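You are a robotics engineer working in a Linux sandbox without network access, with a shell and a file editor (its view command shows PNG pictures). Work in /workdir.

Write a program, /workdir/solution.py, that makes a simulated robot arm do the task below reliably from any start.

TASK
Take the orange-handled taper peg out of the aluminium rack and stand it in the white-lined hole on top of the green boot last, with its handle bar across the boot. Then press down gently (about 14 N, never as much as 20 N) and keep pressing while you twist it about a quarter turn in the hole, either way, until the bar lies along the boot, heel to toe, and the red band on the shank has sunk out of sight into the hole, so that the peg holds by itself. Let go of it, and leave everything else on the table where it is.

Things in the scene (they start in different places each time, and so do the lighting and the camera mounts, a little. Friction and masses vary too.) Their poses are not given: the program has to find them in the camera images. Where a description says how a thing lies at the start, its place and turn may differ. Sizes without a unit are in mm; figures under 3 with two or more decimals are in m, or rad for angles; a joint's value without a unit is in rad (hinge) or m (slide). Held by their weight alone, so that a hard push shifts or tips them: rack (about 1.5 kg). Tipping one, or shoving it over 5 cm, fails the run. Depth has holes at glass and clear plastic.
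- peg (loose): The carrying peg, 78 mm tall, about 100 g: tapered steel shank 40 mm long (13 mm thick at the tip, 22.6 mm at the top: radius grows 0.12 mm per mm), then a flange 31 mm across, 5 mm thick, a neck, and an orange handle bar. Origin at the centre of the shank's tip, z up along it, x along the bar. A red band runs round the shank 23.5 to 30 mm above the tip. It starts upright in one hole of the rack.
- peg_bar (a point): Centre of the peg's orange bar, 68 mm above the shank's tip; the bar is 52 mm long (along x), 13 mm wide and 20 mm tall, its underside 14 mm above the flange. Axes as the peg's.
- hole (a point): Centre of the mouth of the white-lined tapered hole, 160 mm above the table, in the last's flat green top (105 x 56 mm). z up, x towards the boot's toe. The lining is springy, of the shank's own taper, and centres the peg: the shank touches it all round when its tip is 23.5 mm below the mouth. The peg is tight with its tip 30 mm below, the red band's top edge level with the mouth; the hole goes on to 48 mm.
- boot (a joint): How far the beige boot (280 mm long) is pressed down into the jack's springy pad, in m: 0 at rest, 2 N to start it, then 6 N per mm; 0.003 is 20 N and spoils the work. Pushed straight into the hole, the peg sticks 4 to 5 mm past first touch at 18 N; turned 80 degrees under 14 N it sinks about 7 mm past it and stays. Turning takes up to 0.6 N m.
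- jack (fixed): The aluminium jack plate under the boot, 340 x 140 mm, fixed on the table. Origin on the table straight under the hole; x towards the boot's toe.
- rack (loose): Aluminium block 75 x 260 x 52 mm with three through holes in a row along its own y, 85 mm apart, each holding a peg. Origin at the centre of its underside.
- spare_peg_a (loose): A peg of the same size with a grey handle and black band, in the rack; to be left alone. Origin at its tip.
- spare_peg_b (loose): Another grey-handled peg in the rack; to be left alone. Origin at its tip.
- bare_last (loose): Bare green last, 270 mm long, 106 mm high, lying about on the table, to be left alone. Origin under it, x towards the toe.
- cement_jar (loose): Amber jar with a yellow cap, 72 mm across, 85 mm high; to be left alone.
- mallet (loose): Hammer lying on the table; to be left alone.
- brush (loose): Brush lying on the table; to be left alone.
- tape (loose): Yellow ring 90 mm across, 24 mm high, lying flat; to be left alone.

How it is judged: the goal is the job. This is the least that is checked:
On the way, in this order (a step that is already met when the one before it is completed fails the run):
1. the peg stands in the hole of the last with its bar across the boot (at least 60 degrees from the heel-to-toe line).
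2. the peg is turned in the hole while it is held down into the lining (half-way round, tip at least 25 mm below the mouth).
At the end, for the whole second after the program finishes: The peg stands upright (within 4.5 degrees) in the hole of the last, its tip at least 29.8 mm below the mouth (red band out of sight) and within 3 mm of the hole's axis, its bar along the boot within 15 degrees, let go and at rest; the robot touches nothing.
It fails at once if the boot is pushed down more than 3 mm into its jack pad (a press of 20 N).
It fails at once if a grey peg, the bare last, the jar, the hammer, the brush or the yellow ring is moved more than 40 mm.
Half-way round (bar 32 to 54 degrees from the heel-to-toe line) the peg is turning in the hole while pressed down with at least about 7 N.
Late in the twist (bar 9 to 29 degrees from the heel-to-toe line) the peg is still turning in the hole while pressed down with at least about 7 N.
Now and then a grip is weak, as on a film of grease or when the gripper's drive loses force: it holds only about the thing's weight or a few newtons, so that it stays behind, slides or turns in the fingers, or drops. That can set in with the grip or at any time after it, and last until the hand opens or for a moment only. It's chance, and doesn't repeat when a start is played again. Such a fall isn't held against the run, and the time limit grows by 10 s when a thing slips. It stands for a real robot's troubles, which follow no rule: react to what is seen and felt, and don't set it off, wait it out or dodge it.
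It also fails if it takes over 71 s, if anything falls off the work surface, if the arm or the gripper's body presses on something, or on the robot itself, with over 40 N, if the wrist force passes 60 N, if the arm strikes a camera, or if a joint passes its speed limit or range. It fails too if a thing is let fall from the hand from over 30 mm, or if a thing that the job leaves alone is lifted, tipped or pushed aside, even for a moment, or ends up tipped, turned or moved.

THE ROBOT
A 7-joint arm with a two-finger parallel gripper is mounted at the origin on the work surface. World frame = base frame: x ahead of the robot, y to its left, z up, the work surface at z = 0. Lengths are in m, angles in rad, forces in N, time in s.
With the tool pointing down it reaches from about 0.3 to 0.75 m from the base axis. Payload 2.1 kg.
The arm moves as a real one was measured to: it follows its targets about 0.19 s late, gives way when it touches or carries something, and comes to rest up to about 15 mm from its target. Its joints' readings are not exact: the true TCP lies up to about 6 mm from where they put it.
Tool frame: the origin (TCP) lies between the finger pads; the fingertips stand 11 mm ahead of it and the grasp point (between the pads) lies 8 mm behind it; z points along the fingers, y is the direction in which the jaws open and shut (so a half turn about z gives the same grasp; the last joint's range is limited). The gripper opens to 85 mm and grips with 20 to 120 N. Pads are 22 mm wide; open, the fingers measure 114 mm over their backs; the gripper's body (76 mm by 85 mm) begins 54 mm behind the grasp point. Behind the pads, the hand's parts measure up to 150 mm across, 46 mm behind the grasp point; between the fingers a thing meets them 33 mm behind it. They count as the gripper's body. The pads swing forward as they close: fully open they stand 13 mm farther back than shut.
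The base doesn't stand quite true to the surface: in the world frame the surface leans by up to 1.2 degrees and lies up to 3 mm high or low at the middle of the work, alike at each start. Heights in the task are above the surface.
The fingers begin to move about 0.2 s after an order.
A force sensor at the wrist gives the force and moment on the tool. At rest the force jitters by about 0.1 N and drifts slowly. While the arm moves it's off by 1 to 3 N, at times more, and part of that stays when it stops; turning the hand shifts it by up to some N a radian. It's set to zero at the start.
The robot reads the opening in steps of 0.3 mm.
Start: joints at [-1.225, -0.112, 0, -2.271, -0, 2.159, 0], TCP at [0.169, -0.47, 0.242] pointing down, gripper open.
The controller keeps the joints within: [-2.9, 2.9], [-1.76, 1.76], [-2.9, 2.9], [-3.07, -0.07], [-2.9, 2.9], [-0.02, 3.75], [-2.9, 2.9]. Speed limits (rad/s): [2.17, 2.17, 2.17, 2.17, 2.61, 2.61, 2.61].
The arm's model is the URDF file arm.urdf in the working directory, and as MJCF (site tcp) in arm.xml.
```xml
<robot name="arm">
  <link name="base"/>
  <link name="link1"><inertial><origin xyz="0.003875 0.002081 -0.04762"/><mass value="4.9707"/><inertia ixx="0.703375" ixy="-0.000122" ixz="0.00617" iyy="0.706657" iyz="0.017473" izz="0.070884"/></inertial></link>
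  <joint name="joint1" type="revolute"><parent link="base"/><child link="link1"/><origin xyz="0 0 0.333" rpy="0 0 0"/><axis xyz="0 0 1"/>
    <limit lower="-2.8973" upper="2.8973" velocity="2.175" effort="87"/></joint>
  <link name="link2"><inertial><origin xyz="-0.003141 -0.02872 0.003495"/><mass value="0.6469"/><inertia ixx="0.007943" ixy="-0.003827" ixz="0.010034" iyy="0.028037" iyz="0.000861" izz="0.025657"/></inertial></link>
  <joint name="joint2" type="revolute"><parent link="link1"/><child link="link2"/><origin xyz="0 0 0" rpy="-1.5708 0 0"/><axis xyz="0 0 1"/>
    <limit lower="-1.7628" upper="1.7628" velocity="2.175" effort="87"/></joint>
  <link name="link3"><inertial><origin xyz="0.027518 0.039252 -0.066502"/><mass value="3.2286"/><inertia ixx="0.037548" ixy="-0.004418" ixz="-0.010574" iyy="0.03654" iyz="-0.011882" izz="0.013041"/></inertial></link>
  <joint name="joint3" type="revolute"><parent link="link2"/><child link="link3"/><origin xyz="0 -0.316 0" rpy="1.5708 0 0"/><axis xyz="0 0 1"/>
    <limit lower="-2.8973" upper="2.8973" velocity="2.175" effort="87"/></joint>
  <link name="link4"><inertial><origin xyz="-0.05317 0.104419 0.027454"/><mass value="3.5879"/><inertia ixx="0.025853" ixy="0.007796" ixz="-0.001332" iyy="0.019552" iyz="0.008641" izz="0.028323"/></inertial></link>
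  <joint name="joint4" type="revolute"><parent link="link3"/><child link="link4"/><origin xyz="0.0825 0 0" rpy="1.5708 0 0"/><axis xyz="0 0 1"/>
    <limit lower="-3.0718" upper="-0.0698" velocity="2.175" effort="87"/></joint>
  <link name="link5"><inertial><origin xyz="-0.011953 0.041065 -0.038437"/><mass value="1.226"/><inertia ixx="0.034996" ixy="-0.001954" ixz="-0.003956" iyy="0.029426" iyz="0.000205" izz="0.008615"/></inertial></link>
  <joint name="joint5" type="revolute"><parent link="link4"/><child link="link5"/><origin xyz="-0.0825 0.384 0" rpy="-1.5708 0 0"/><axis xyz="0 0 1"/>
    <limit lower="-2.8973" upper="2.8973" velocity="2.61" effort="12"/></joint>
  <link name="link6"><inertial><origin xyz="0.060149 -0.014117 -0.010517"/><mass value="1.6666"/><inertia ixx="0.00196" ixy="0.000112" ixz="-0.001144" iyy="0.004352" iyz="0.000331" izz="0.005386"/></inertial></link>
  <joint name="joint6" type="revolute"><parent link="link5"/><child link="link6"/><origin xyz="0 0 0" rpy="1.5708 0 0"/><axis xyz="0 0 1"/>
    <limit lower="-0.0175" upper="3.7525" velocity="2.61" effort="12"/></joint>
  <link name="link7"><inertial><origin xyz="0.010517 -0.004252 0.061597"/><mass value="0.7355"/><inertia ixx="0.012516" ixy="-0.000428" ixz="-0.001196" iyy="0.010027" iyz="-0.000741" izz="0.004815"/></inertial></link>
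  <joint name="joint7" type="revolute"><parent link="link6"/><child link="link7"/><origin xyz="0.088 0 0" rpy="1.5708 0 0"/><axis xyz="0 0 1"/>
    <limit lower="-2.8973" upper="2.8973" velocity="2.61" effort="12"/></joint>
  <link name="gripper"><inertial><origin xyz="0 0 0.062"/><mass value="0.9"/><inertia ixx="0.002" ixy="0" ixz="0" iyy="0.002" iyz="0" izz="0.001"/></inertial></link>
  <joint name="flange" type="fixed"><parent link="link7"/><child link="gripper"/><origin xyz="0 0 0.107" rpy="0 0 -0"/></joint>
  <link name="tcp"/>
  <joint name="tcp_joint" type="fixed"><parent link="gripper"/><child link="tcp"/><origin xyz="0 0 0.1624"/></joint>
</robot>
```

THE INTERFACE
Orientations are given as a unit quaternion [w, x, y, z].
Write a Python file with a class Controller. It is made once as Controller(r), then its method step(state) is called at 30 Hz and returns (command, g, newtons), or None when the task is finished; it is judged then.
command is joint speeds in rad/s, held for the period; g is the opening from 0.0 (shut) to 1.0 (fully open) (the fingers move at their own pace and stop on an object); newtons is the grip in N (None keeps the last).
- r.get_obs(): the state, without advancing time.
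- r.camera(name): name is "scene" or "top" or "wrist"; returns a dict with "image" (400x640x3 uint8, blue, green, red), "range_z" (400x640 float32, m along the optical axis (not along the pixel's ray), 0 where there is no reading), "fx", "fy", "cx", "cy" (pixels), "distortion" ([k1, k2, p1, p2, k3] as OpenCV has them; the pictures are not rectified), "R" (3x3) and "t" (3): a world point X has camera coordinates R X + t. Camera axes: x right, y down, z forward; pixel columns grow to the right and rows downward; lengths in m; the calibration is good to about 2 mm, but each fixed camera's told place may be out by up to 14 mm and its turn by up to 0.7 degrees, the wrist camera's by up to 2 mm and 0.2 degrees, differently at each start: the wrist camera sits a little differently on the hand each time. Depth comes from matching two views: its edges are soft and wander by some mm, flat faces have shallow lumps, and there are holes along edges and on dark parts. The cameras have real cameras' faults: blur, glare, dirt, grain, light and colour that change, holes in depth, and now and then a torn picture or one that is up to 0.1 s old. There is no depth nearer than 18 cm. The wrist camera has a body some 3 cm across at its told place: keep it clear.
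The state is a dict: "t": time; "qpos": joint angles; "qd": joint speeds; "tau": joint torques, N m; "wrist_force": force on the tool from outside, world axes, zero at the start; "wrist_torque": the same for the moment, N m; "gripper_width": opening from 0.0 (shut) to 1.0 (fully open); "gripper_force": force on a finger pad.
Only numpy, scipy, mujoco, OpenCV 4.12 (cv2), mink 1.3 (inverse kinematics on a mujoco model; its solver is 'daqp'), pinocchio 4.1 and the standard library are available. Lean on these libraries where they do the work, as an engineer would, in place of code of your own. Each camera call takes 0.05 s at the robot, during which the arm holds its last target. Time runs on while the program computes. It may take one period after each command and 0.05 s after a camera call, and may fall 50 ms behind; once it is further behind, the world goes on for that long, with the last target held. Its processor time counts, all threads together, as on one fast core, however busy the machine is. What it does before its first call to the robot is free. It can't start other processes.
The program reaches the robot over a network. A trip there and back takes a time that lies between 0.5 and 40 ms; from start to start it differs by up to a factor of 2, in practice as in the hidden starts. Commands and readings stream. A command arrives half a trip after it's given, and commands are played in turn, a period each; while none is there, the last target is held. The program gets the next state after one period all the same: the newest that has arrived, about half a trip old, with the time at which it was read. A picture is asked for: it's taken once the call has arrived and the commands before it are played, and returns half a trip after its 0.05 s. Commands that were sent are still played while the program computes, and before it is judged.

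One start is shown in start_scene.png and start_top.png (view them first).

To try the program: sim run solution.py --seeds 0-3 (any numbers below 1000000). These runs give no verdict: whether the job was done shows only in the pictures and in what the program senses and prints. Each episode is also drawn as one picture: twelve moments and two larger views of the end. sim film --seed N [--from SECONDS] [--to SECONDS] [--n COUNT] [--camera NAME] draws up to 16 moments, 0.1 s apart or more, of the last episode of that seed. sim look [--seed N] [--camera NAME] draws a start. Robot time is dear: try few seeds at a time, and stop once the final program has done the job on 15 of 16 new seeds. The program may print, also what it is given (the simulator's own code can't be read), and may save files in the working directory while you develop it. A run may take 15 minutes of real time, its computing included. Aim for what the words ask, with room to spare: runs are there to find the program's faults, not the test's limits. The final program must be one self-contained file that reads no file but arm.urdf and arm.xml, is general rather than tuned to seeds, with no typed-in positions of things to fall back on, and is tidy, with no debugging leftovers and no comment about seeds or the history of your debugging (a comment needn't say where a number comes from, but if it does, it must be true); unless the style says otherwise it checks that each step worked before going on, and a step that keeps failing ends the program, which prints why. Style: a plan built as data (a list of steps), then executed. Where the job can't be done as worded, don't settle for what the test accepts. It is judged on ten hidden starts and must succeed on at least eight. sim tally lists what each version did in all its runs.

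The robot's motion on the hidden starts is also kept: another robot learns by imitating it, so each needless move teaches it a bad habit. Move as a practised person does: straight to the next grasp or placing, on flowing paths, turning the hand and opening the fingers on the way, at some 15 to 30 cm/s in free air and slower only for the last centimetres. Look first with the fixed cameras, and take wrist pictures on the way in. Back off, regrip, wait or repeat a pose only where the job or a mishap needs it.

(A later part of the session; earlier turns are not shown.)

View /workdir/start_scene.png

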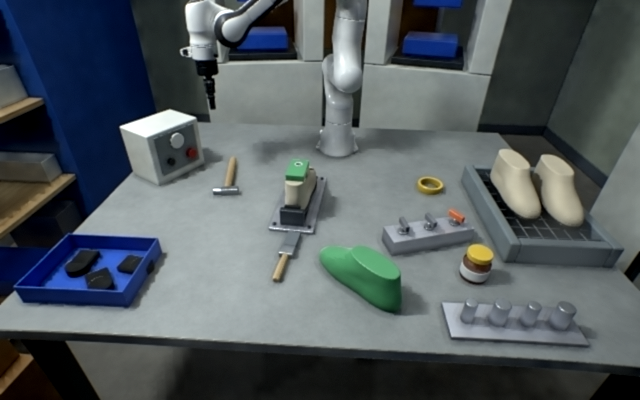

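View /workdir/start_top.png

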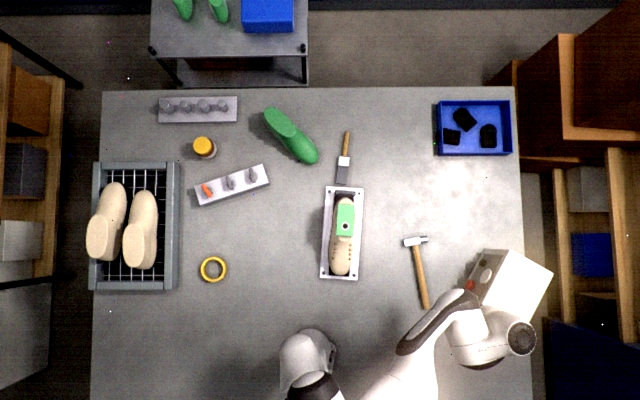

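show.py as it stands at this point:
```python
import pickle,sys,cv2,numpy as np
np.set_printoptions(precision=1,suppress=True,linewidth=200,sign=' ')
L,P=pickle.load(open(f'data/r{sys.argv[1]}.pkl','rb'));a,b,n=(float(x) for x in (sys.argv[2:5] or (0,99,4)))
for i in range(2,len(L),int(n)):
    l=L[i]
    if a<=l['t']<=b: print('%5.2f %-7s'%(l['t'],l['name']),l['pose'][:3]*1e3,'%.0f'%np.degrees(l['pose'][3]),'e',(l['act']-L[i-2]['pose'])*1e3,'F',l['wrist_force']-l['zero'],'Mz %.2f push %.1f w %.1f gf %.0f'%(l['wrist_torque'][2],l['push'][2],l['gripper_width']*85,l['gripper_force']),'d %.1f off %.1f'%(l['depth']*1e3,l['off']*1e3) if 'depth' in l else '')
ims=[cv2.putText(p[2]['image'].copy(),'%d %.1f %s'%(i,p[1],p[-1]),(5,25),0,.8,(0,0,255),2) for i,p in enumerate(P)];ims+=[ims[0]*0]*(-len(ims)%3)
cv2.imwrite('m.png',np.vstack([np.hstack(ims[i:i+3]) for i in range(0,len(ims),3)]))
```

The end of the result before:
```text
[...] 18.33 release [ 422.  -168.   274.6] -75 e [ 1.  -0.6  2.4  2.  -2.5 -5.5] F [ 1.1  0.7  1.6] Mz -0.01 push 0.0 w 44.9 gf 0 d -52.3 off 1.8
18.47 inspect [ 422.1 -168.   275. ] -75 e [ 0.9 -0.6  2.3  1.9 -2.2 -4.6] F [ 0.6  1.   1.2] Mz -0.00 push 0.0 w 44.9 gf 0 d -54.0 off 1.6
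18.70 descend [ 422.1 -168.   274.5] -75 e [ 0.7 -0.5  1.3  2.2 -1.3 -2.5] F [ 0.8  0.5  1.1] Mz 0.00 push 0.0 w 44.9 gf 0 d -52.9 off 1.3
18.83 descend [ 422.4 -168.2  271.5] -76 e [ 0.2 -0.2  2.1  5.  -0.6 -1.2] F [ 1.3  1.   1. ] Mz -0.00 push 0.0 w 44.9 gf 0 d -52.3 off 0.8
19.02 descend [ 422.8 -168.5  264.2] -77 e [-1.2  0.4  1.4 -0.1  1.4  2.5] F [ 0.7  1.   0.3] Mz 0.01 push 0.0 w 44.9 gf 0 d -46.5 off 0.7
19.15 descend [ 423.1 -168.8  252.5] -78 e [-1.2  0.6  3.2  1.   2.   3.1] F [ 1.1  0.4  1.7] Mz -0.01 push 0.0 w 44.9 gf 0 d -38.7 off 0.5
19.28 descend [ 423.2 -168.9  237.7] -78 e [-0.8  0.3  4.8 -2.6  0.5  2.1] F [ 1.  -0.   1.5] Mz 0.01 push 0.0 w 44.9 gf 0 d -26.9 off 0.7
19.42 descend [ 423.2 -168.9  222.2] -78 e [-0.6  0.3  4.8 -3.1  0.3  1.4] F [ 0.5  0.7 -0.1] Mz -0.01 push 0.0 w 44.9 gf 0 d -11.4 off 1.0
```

```bash
cd /workdir; cat > pl.py <<'E'
import pickle,sys,cv2,numpy as np
L,P=pickle.load(open(f'data/r{sys.argv[1]}.pkl','rb'))
t=np.array([l['t'] for l in L]);c=np.array([l['cmd'] for l in L]);qd=np.array([l['qd'] for l in L]);p=np.array([l['act'][:3] for l in L])
v=np.linalg.norm(np.gradient(p,t,axis=0),axis=1)
im=np.full((900,1500,3),255,'u1');cols=[(255,0,0),(0,160,0),(0,0,255),(200,120,0),(150,0,150),(0,150,200),(0,0,0)]
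def pl(y,y0,s,col): cv2.polylines(im,[np.c_[t*78,y0-y*s].astype('i4')],False,col,1,cv2.LINE_AA)
for j in range(7): pl(c[:,j],170,150,cols[j]);pl(qd[:,j],470,150,cols[j])
pl(v,880,700,(0,0,0))
for i,l in enumerate(L):
    if i==0 or l['name']!=L[i-1]['name']: cv2.line(im,(int(t[i]*78),0),(int(t[i]*78),900),(210,210,210));cv2.putText(im,l['name'],(int(t[i]*78),640),0,.4,(0,0,0))
cv2.imwrite('m.png',im);print(v.max())
E
python pl.py 264671; awk 'length>120{print FNR": "length}' solution.py; wc -l solution.py; sed -n '1,560p' solution.py
```

View /workdir/m.png

```text
0.2873593312209783
530: 129
1267 solution.py
"""Stand the orange taper peg in the boot last and twist it tight under a gentle press."""
from collections import Counter, deque, namedtuple
from itertools import product

import cv2
import mink
import mujoco
import numpy as np
from scipy.optimize import least_squares
from scipy.spatial import cKDTree
from scipy.spatial.transform import Rotation

cv2.setNumThreads(1)

DT = 1 / 30
UP = np.array([0.0, 0.0, 1.0])


def wrap(angle, period=np.pi):
    """The equivalent of an angle that lies nearest to zero."""
    return (angle + period / 2) % period - period / 2


def unit(vector):
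    return vector / np.linalg.norm(vector)


def heading(vector):
    return np.arctan2(vector[1], vector[0])


def turn(vector):
    """Rotation matrix of a rotation vector."""
    return Rotation.from_rotvec(vector).as_matrix()


def upright(yaw, up):
    """Axes with z along `up`, turned about it by `yaw`."""
    return turn(lean(up)) @ turn(yaw * UP)


def lean(up):
    """Rotation vector that takes the vertical to `up`."""
    return np.cross(UP, up) / np.sinc(np.arccos(np.clip(up[2], -1, 1)) / np.pi)


# ---------------------------------------------------------------- motion

FLIP = np.diag([1.0, -1.0, -1.0])


def tool_axes(pose):
    """Tool axes of a pose (x, y, z, yaw, lean about x, lean about y); no lean points down."""
    return turn([pose[4], pose[5], 0.0]) @ turn(pose[3] * UP) @ FLIP


def tool_pose(position, axes, near_yaw):
    """The pose of given tool axes, with its yaw unwrapped to lie near `near_yaw`."""
    tilt = lean(-axes[:, 2])
    yaw = heading(turn(-tilt) @ axes[:, 0])
    return np.r_[position, near_yaw + wrap(yaw - near_yaw, 2 * np.pi), tilt[:2]]


class Stroke:
    """A change of pose with smooth speed ramps. Strokes add up, so overlapping ones blend."""

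    def __init__(self, change, duration, delay, ramp):
        self.change, self.duration, self.time = change, duration, -delay
        self.ramp = min(ramp, duration / 2)

    def share(self):
        def ramped(t):
            t = max(t, 0.0)
            if t >= self.ramp:
                return t - self.ramp / 2
            return (t - self.ramp / np.pi * np.sin(np.pi * t / self.ramp)) / 2

        cruise = self.duration - self.ramp
        return (ramped(self.time) - ramped(self.time - cruise)) / cruise

    def advance(self):
        before = self.share()
        self.time += DT
        return (self.share() - before) * self.change


class Arm:
    """Follows strokes with the soft arm, making up for its lag, friction and give."""

    # The arm's own impedance and joint friction, fitted to recorded motion.
    JOINT_STIFFNESS = np.diag([40.0, 30, 50, 25, 35, 25, 10])
    JOINT_DAMPING = np.diag([4.0, 6, 5, 5, 3, 2, 1])
    FLANGE_STIFFNESS = np.diag([400.0, 400, 400, 15, 15, 15])
    FLANGE_DAMPING = np.diag([37.0, 37, 37, 2, 2, 2])
    FRICTION = np.array([0.95, 0.95, 0.45, 0.8, 0.6, 0.8, 0.35])
    FRICTION_BIAS = np.array([0.0, -0.5, 0.0, -0.25, 0.0, -0.15, 0.0])
    DELAY = 3           # periods from a command to its reading
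    MAX_SPEED = 1.6     # rad/s

    def __init__(self):
        self.model = mujoco.MjModel.from_xml_path("arm.xml")
        self.data = mujoco.MjData(self.model)
        self.flange = self.model.body("gripper").id
        self.ik = mink.Configuration(self.model)
        self.tool_task = mink.FrameTask("tcp", "site", position_cost=1.0, orientation_cost=0.5)
        self.elbow_task = mink.PostureTask(self.model, cost=[0, 0, 0.02, 0, 0, 0, 0])
        self.elbow_task.set_target(np.zeros(7))
        self.limits = [mink.ConfigurationLimit(self.model, min_distance_from_limits=0.08)]
        self.strokes = []
        self.target = None
        self.push = np.zeros(3)       # force to exert at the TCP
        self.creep = np.zeros(3)      # velocity the TCP is taken to have when friction is made up for
        self.yielding = False         # in contact: only the last joint's position is corrected
        self.trim = np.zeros(7)
        self.assist = np.zeros(7)
        self.speed = np.zeros(7)

    def sense(self, state):
        self.q = np.array(state["qpos"])
        self.data.qpos[:] = self.q
        mujoco.mj_forward(self.model, self.data)
        self.position = self.data.site_xpos[0].copy()
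        self.axes = self.data.site_xmat[0].reshape(3, 3).copy()
        if self.target is None:
            self.target = self.q.copy()
            self.ik.update(self.q)
            self.pose = tool_pose(self.position, self.axes, self.q[0] - self.q[6])
            self.goal = self.pose.copy()
            self.history = deque([self.q] * self.DELAY, maxlen=self.DELAY)

    def shift(self, change, duration, delay=0.0, ramp=0.7):
        change = np.r_[change, np.zeros(6 - len(change))]
        self.strokes.append(Stroke(change, duration, delay, ramp))
        self.goal = self.goal + change

    def move(self, goal, duration, delay=0.0, ramp=0.7):
        self.shift(goal - self.goal, duration, delay, ramp)

    def time_left(self):
        return max((s.duration - s.time for s in self.strokes), default=0.0)

    def halt(self, duration=0.3):
        """Drop all strokes and run out to rest."""
        velocity = sum((s.advance() for s in self.strokes), np.zeros(6)) / DT
        self.strokes, self.goal = [], self.pose.copy()
        run_out = Stroke(velocity * duration, 2 * duration, -duration, duration)
        self.strokes.append(run_out)
        self.goal += run_out.change / 2

    def command(self):
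        """Joint speeds for the next period."""
        for stroke in self.strokes:
            self.pose = self.pose + stroke.advance()
        self.strokes = [s for s in self.strokes if s.time < s.duration]
        self.tool_task.set_target(mink.SE3.from_rotation_and_translation(
            mink.SO3.from_matrix(tool_axes(self.pose)), self.pose[:3]))
        for _ in range(2):
            self.ik.integrate_inplace(mink.solve_ik(
                self.ik, [self.tool_task, self.elbow_task], DT, "daqp", 1e-6, limits=self.limits), DT)
        wanted = self.ik.q
        speed = (wanted - self.history[-1]) / DT
        error = self.history[0] - self.q
        self.history.append(wanted)
        acceleration = 0.6 * (speed - self.speed) / DT
        self.speed += acceleration * DT
        inertial = np.zeros(7)
        mujoco.mj_mulM(self.model, self.data, inertial, acceleration)

        flange, tcp = np.zeros((6, 7)), np.zeros((3, 7))
        mujoco.mj_jacBody(self.model, self.data, flange[:3], flange[3:], self.flange)
        mujoco.mj_jacSite(self.model, self.data, tcp, None, 0)
        stiffness = self.JOINT_STIFFNESS + flange.T @ self.FLANGE_STIFFNESS @ flange
        damping = self.JOINT_DAMPING + flange.T @ self.FLANGE_DAMPING @ flange

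        corrected = np.r_[np.zeros(6), 1.0] if self.yielding else np.ones(7)
        calm = 1 / (1 + (np.linalg.norm(flange[:3] @ speed) / 0.08) ** 2)
        self.trim += corrected * calm * 2.0 * DT * (stiffness @ np.clip(error, -0.01, 0.01))
        self.trim = np.clip(self.trim, -self.FRICTION, self.FRICTION)
        sliding = speed + np.linalg.lstsq(flange, np.r_[self.creep, 0, 0, 0], rcond=None)[0]
        assist = 0.85 * self.FRICTION * np.tanh(sliding / 0.02 + corrected * error / 0.0025) + self.FRICTION_BIAS
        self.assist += 0.35 * (assist - self.assist)

        torque = inertial + damping @ self.speed + self.assist + self.trim + tcp.T @ self.push
        target = np.clip(wanted + np.linalg.solve(stiffness, torque), *(self.model.jnt_range.T + [[0.03], [-0.03]]))
        command = (target - self.target) / DT
        command /= max(1.0, np.abs(command).max() / self.MAX_SPEED)
        self.target = self.target + command * DT
        return command


# ---------------------------------------------------------------- vision

PEG_HEIGHT = 0.078
BAR_HEIGHT = 0.068                           # centre of the bar above the tip
BAR_HALF = np.array([0.026, 0.0065, 0.010])
BAR_ROUNDING = 0.002
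BAND = ((0.0235, 0.0093), (0.030, 0.0101))   # height and radius of the red band's edges
FLANGE_HEIGHT = 0.0425                       # its middle
# A fallen peg rests on its flange with the bar flat, or on its tip with the bar on end. For each:
# the axis's slope, the bar's roll, and how far the bar's centre and the band lie below the bar's top.
RESTING = ((np.radians(-14), 0.0, 0.0065, -0.010), (np.radians(18), np.pi / 2, 0.023, 0.028))
RACK_HEIGHT = 0.052
RACKED_BAR_TOP = RACK_HEIGHT + PEG_HEIGHT - 0.040   # the flange rests on the rack
LAST_HEIGHT = 0.160
LAST_TOP = (0.105, 0.056)
RING_RADIUS = 0.013

Frame = namedtuple("Frame", "origin axes")


class View:
    """One picture with its geometry."""

    def __init__(self, shot):
        self.image, self.range = shot["image"], shot["range_z"]
        self.R, self.t = np.array(shot["R"]), np.array(shot["t"])
        self.K = np.array([[shot["fx"], 0, shot["cx"]], [0, shot["fy"], shot["cy"]], [0, 0, 1]])
        self.distortion = np.array(shot["distortion"], float)
        self.centre = -self.R.T @ self.t
        grid = np.zeros(self.range.shape, bool)
        grid[3::6, 3::6] = True
        self.cloud = self.points(grid)
        self.table, self.up = self._fit_table()
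        # The grey table sets the white balance.
        grey = self.image[grid & (self.range > 0)][np.abs(self.height(self.cloud)) < 0.008]
        tint = np.median(grey, axis=0) + 1.0 if len(grey) > 100 else np.ones(3)
        smooth = cv2.split(cv2.GaussianBlur(self.image, (3, 3), 0))
        self.blue, self.green, self.red = (
            np.minimum(np.float32(c) * float(tint.max() / t), 255) for c, t in zip(smooth, tint))

    def normalised(self, pixels):
        pixels = np.asarray(pixels, float).reshape(-1, 1, 2)
        return cv2.undistortPoints(pixels, self.K, self.distortion).reshape(-1, 2)

    def rays(self, pixels):
        return np.c_[self.normalised(pixels), np.ones(len(pixels))] @ self.R

    def points(self, mask):
        """World points of the mask's pixels that have depth."""
        rows, cols = np.nonzero(mask & (self.range > 0))
        if not len(rows):
            return np.zeros((0, 3))
        return self.centre + self.rays(np.c_[cols, rows]) * self.range[rows, cols, None]

    def _fit_table(self):
        points = self.cloud[(np.abs(self.cloud[:, 2]) < 0.04) & (np.linalg.norm(self.cloud[:, :2], axis=1) < 1.0)]
        if len(points) < 200:
            return np.zeros(3), UP
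        basis = np.c_[points[:, :2], np.ones(len(points))]
        plane = np.array([0, 0, np.median(points[:, 2])])
        for _ in range(5):
            misfit = np.abs(points[:, 2] - basis @ plane)
            near = misfit <= 2.5 * np.median(misfit)
            plane = np.linalg.lstsq(basis[near], points[near, 2], rcond=None)[0]
        return plane[2] * UP, unit(np.r_[-plane[:2], 1.0])

    def height(self, points):
        return (points - self.table) @ self.up

    def at_height(self, pixels, height):
        """Where the pixels' rays meet the plane at this height above the table."""
        rays = self.rays(pixels)
        return self.centre + rays * ((height - self.height(self.centre)) / (rays @ self.up))[:, None]

    def rectify(self, channel, frame, step, size):
        """Resample a picture on the frame's x-y plane, `step` metres to a pixel, origin in the middle."""
        x, y = frame.axes[:, 0] * step, frame.axes[:, 1] * step
        corner = frame.origin - (x + y) * (size // 2)
        to_camera = np.c_[self.R @ x, self.R @ y, self.R @ corner + self.t]
        maps = cv2.initUndistortRectifyMap(
            self.K, self.distortion, np.linalg.inv(to_camera), np.eye(3), (size, size), cv2.CV_32FC1)
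        return cv2.remap(channel, *maps, cv2.INTER_LINEAR)

    def greenness(self):
        return np.maximum(self.green - np.maximum(self.red, (self.red + self.blue) / 2), 0)

    def orange_mask(self, least=15):
        warmth = self.red - self.blue
        return (warmth > 1.5 * least) & (self.red - self.green > np.maximum(least, 0.28 * warmth))

    def red_mask(self):
        redness = self.red - self.green
        return (redness > 0.3 * self.red + 8) & (self.green - self.blue < 0.17 * redness)


def bar_centre(peg):
    return peg.origin + peg.axes[:, 2] * BAR_HEIGHT


def blobs(mask, least):
    """Masks of the connected parts with at least so many pixels, largest first."""
    count, labels, stats, _ = cv2.connectedComponentsWithStats(mask.astype(np.uint8))
    areas = stats[:, cv2.CC_STAT_AREA]
    return (labels == k for k in sorted(range(1, count), key=lambda k: -areas[k]) if areas[k] >= least)


def pixels_of(mask):
    return cv2.findNonZero(mask.astype(np.uint8)).reshape(-1, 2)


def rectangle(points):
    """Length, width and direction of the smallest rectangle round points in a plane."""
    corners = cv2.boxPoints(cv2.minAreaRect(np.float32(points[:, :2] * 1000))) / 1000
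    short, long = sorted((corners[1] - corners[0], corners[2] - corners[1]), key=np.linalg.norm)
    return np.linalg.norm(long), np.linalg.norm(short), heading(long)


def in_reach(point):
    return 0.25 < np.hypot(*point[:2]) < 0.82 and point[0] > 0.1


def spot_last(view):
    """Rough frame of the hole, or None."""
    for blob in blobs((view.greenness() > 15) & (view.green > np.maximum(view.red, view.blue) + 6), 100):
        points = view.points(blob)
        if len(points) < 30 or abs(np.median(view.height(points)) - LAST_HEIGHT) > 0.025:
            continue
        pixels = pixels_of(blob)
        outline = view.at_height(pixels, LAST_HEIGHT)
        length, _, yaw = rectangle(outline)
        if in_reach(outline[0]) and 0.08 < length < 0.16:
            rough = Frame(outline.mean(0), upright(yaw, view.up))
            return Frame(ring_guess(view, rough, 0.028)[0], rough.axes)
    return None


def ring_guess(view, frame, radius):
    """The best match, within `radius` of the frame's origin, of a pale disc in a green surround."""
    step, half = 0.001, 21
    reach = int(radius / step)
    picture = view.rectify(view.greenness(), frame, step, 2 * (reach + half) + 1)
    distance = np.hypot(*np.mgrid[-half:half + 1, -half:half + 1]) * step
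    disc, surround = distance < RING_RADIUS - step, (distance > RING_RADIUS + step) & (distance < half * step)
    pattern = np.float32(surround / surround.sum() - disc / disc.sum())
    _, contrast, _, place = cv2.minMaxLoc(cv2.matchTemplate(picture, pattern, cv2.TM_CCORR))
    return frame.origin + frame.axes[:, :2] @ (np.array(place) - reach) * step, contrast


def measure_hole(view, rough):
    """Frame of the hole from a wrist picture, or None."""
    level = last_top_height(view, rough) or LAST_HEIGHT
    yaw = heading(rough.axes[:, 0])
    frame = Frame(rough.origin + view.up * (level - view.height(rough.origin)), upright(yaw, view.up))
    centre, contrast = ring_guess(view, frame, 0.04)
    if contrast < 5:
        return None

    step, size = 0.0005, 361
    middle = (size // 2, size // 2)
    picture = view.rectify(view.greenness(), Frame(centre, frame.axes), step, size)
    spokes, inner, outer = 90, int(0.009 / step), int(0.018 / step)
    polar = cv2.warpPolar(picture, (outer, spokes), middle, outer, cv2.INTER_LINEAR)[:, inner:]
    rise = np.maximum(np.diff(polar, axis=1), 0)
    near_peak = np.abs(np.arange(rise.shape[1]) - rise.argmax(1)[:, None]) <= 2
    rise = rise * near_peak + 1e-6
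    radii = (inner + 0.5 + rise @ np.arange(rise.shape[1]) / rise.sum(1)) * step
    angles = np.arange(spokes) * 2 * np.pi / spokes
    seen = (rise.sum(1) > 0.4 * contrast) & (polar[:, -1] > 0.6 * contrast)
    edge = (radii * np.array([np.cos(angles), np.sin(angles)])).T[seen]
    if len(edge) < 0.4 * spokes:
        return None
    fit = least_squares(
        lambda p: np.r_[np.linalg.norm(edge * 1000 - p[:2], axis=1) - p[2], p[2] - RING_RADIUS * 1000],
        [0, 0, RING_RADIUS * 1000], loss="cauchy", f_scale=0.3, max_nfev=15)
    if (np.abs(fit.fun) < 0.6).sum() < 0.4 * spokes or abs(fit.fun[-1]) > 1.2:
        return None

    green = cv2.morphologyEx(np.uint8(picture > 0.5 * np.median(polar[seen, -1])), cv2.MORPH_OPEN, np.ones((5, 5)))
    top = next(blobs(green, 1000), None)
    if top is not None:
        length, width, skew = rectangle(pixels_of(top) * step)
        if np.allclose((length, width), LAST_TOP, atol=0.014) and abs(wrap(skew)) < 0.25:
            yaw += wrap(skew)
    return Frame(centre + frame.axes[:, :2] @ fit.x[:2] / 1000, upright(yaw, view.up))


def spot_racked_peg(view):
    """Rough frame of the peg in the rack from a fixed camera, or None."""
    best, best_score = None, 0.0
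    for blob in (b for least in (13, 25, 45) for b in blobs(view.orange_mask(least), 12)):
        pixels = pixels_of(blob)
        if len(pixels) > 400:
            continue
        outline = view.at_height(pixels, RACKED_BAR_TOP - 0.005)
        centre = outline.mean(0)
        if not in_reach(centre):
            continue
        length, width, _ = rectangle(outline)
        around = view.height(view.cloud[np.linalg.norm((view.cloud - centre)[:, :2], axis=1) < 0.045])
        if not (0.025 < length < 0.09 and width < 0.04 and len(around)):
            continue
        on_rack = np.mean(np.abs(around - RACK_HEIGHT - 0.005) < 0.02)
        score = on_rack * (view.red - view.green)[blob].mean() * min(len(pixels), 40)
        if on_rack > 0.25 and score > best_score:
            direction = np.linalg.svd((outline - centre)[:, :2], full_matrices=False)[2][0]
            tip = centre - view.up * (PEG_HEIGHT - 0.005)
            best, best_score = Frame(tip, upright(heading(direction), view.up)), score
    return best


def bar_blob(view, peg, radius, band=None):
    """Mask of the orange bar, looked for within `radius` of where the peg's frame puts it, or None."""
    def solid_parts(mask):
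        size = min(13, int(0.003 * view.K[0, 0] / np.linalg.norm(offset)) * 2 + 1)
        mask = cv2.morphologyEx(np.uint8(mask), cv2.MORPH_OPEN, np.ones((size, size)))
        return [(blob, unit(view.rays([pixels_of(blob).mean(0)])[0])) for blob in blobs(mask, 150)]

    offset = bar_centre(peg) - view.centre
    overexposed = np.clip((view.red - 215) / 35, 0, 1)
    orange = np.maximum(np.minimum(view.red - view.blue, (2 + 2 * overexposed) * (view.red - view.green)), 0)
    if band is not None:
        orange[cv2.dilate(np.uint8(band), np.ones((7, 7))) > 0] = 0
    purity = orange / (view.red + 10)
    for least in (0.42, 0.25):
        near = [part for part in solid_parts(purity > least) if np.linalg.norm(np.cross(part[1], offset)) < radius]
        if near:
            break
    else:
        return None
    # A deep shadow can cut the bar in two: join the parts that are as pure in colour and close by.
    main, main_ray = near[0]
    parts = [blob for blob, ray in solid_parts(purity > 0.68 * np.median(purity[main]))
             if np.linalg.norm(np.cross(ray - main_ray, offset)) < 0.042]
    if not parts:
        return None
    core = np.any(parts, axis=0)
    # The edge lies at half the local colour, which holds in light and in shadow.
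    local = cv2.dilate(orange * core, np.ones((9, 9)))
    return (cv2.dilate(np.uint8(core), np.ones((5, 5))) > 0) & (orange > 0.5 * local)


def fit_peg(view, peg, freedom, bar, band=None):
    """Fit the peg's frame to the bar's mask and, for a side view, the band's. Returns it and the misfit in pixels.

    `freedom` is the expected error of `peg` along and about its own axes. Outlines are compared by
    how far they reach in each direction of the picture.
    """
    focal = view.K[0, 0]
    angles = np.linspace(0, 2 * np.pi, 48, endpoint=False)
    directions = np.array([np.cos(angles), np.sin(angles)]) * focal
    corners = np.array([[x, y, z] for z in (1, -1) for x in (1, -1) for y in (1, -1)]) * (BAR_HALF - BAR_ROUNDING)
    bar_seen, band_seen = (
        None if mask is None else (view.normalised(cv2.convexHull(pixels_of(mask))) @ directions).max(0)
        for mask in (bar, band))
    surface = view.points(cv2.erode(np.uint8(bar), np.ones((9, 9))) > 0) if band is not None else []
    surface = surface[::len(surface) // 40 + 1]

    def moved(p):
        axes = peg.axes @ turn(p[3:6] * freedom[3:])
        return Frame(bar_centre(peg) + peg.axes @ (p[:3] * freedom[:3]) - axes[:, 2] * BAR_HEIGHT, axes)

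    def reach(points, radius=0.0):
        local = points @ view.R.T + view.t
        return (local[:, :2] @ directions + radius * focal) / local[:, 2:]

    def misfit(p):
        frame = moved(p)
        box = reach(bar_centre(frame) + corners @ frame.axes.T, BAR_ROUNDING) + p[6]
        if band is None:
            # Seen from above, glare can bleach the sides: anything from top face to whole bar fits.
            return bar_seen - np.clip(bar_seen, box[:4].max(0), box.max(0))
        facing = heading(frame.axes.T @ (view.centre - frame.origin)) + np.linspace(-1.4, 1.4, 11)
        edges = np.vstack([np.c_[r * np.cos(facing), r * np.sin(facing), np.full(11, z)] for z, r in BAND])
        outside = (np.abs((surface - bar_centre(frame)) @ frame.axes) - BAR_HALF).max(1)
        # The fingers and their shadow may hide the part of the bar that is low in the picture.
        bar_misfit = np.maximum(bar_seen - box.max(0), np.where(directions[1] > 0.1 * focal, -1.0, -np.inf))
        return np.r_[bar_misfit, band_seen - reach(frame.origin + edges @ frame.axes.T).max(0), outside * 1000]

    def softened(p):
        residuals = misfit(p)
        return np.r_[residuals / (1 + residuals ** 2) ** 0.25, p]

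    fit = least_squares(softened, np.zeros(7), max_nfev=20, ftol=1e-4)
    return moved(fit.x), np.abs(misfit(fit.x)).mean() if np.abs(fit.x).max() < 4 else np.inf


def bar_top_height(view, blob):
    """Height of the bar's top face over the table by depth, or None where there is too little of it."""
    heights = view.height(view.points(cv2.erode(np.uint8(blob), np.ones((13, 13))) > 0))
    if len(heights) < 60:
        return None
    return np.median(heights[heights > np.percentile(heights, 80) - 0.003])


def last_top_height(view, hole):
    """Height of the last's top face over the table by depth, or None."""
    heights = view.height(view.cloud[np.linalg.norm((view.cloud - hole.origin)[:, :2], axis=1) < 0.09])
    heights = heights[np.abs(heights - LAST_HEIGHT) < 0.005]
    return np.median(heights) if len(heights) > 40 else None


def measure_standing_peg(view, rough):
    """Frame of the upright peg from a wrist picture, or None."""
    blob = bar_blob(view, rough, 0.05)
    if blob is None:
        return None
    top = bar_top_height(view, blob) or view.height(rough.origin) + PEG_HEIGHT
    outline = view.at_height(pixels_of(blob)[::5], top - 0.004)
    yaw = heading(rough.axes[:, 0])
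    yaw += wrap(rectangle(outline)[2] - yaw)
    guess = Frame(outline.mean(0) - view.up * (PEG_HEIGHT - 0.004), upright(yaw, view.up))
    peg, misfit = fit_peg(view, guess, np.array([0.005, 0.005, 1e-5, 1e-4, 1e-4, 0.1]), blob)
    return peg if misfit < 1.0 else None


def measure_sinking(view, peg, hole):
    """Depth of the peg's tip below the mouth, from the bar's height over the last, or None."""
    blob = bar_blob(view, peg, 0.05)
    if blob is None:
        return None
    bar, last = bar_top_height(view, blob), last_top_height(view, hole)
    return bar and last and PEG_HEIGHT - (bar - last) * LAST_HEIGHT / last


def measure_held_bar(view, peg):
    """How the bar in the fingers lies against the expected frame of its peg.

    Returns how far it seems to have slid down, judged by its far end, and how far it lies to
    the side. Either is None where it cannot be seen.
    """
    step, half = 0.0003, 120
    top = Frame(peg.origin + peg.axes[:, 2] * PEG_HEIGHT, peg.axes)
    redness = view.rectify(view.red - view.green, top, step, 2 * half + 1)
    place = (np.arange(2 * half + 1) - half) * step

    along = redness[np.abs(place) < 0.003].mean(0)
    local = cv2.dilate(along[None], np.ones((1, 11)))[0]
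    on_bar = place[(along > np.maximum(0.5 * local, 7)) & (place < BAR_HALF[0] + 0.004)]
    camera = peg.axes.T @ (view.centre - top.origin)
    slide = camera[2] * ((BAR_HALF[0] - BAR_ROUNDING - camera[0]) / (on_bar.max() - camera[0]) - 1) if len(on_bar) > 30 else None

    cuts = redness[np.abs(place) < 0.011][:, np.abs(place) < 0.022].T
    across = cuts > np.maximum(0.5 * cuts.max(1, keepdims=True), 7)
    whole = np.abs(across.sum(1) * step - 2 * BAR_HALF[1] + 0.0005) < 0.0012
    middles = across[whole] @ place[np.abs(place) < 0.011] / across[whole].sum(1)
    return slide, np.median(middles) if len(middles) > 15 else None


def spot_bar(view):
    """Place of the purest orange patch of about the bar's size anywhere on the table, or None."""
    found = []
    not_red = cv2.dilate(np.uint8(view.red_mask()), np.ones((3, 3))) == 0
    for blob in (b for least in (25, 45) for b in blobs(view.orange_mask(least) & not_red, 12)):
        points = view.points(blob)
        if len(points) < 0.5 * blob.sum():
            continue
        centre = np.median(points, axis=0)
        length, width, _ = rectangle(pixels_of(blob) * np.linalg.norm(centre - view.centre) / view.K[0, 0])
        purity = np.median(((view.red - view.green) / (view.red + 10))[blob])
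        sized = 0.02 < length < 0.08 and 0.006 < width < 0.04
        if sized and purity > 0.2 and in_reach(centre) and view.height(centre) < 0.24:
            found.append((purity, centre))
    return max(found, key=lambda item: item[0])[1] if found else None


def band_blob(view, near, radius):
    """Mask of the red band, looked for within `radius` of a point, or None."""
    redness = view.red - view.green
    reddish = (redness > 10) & (view.green - view.blue < 0.2 * redness)
    for blob in blobs(view.red_mask(), 25):
```

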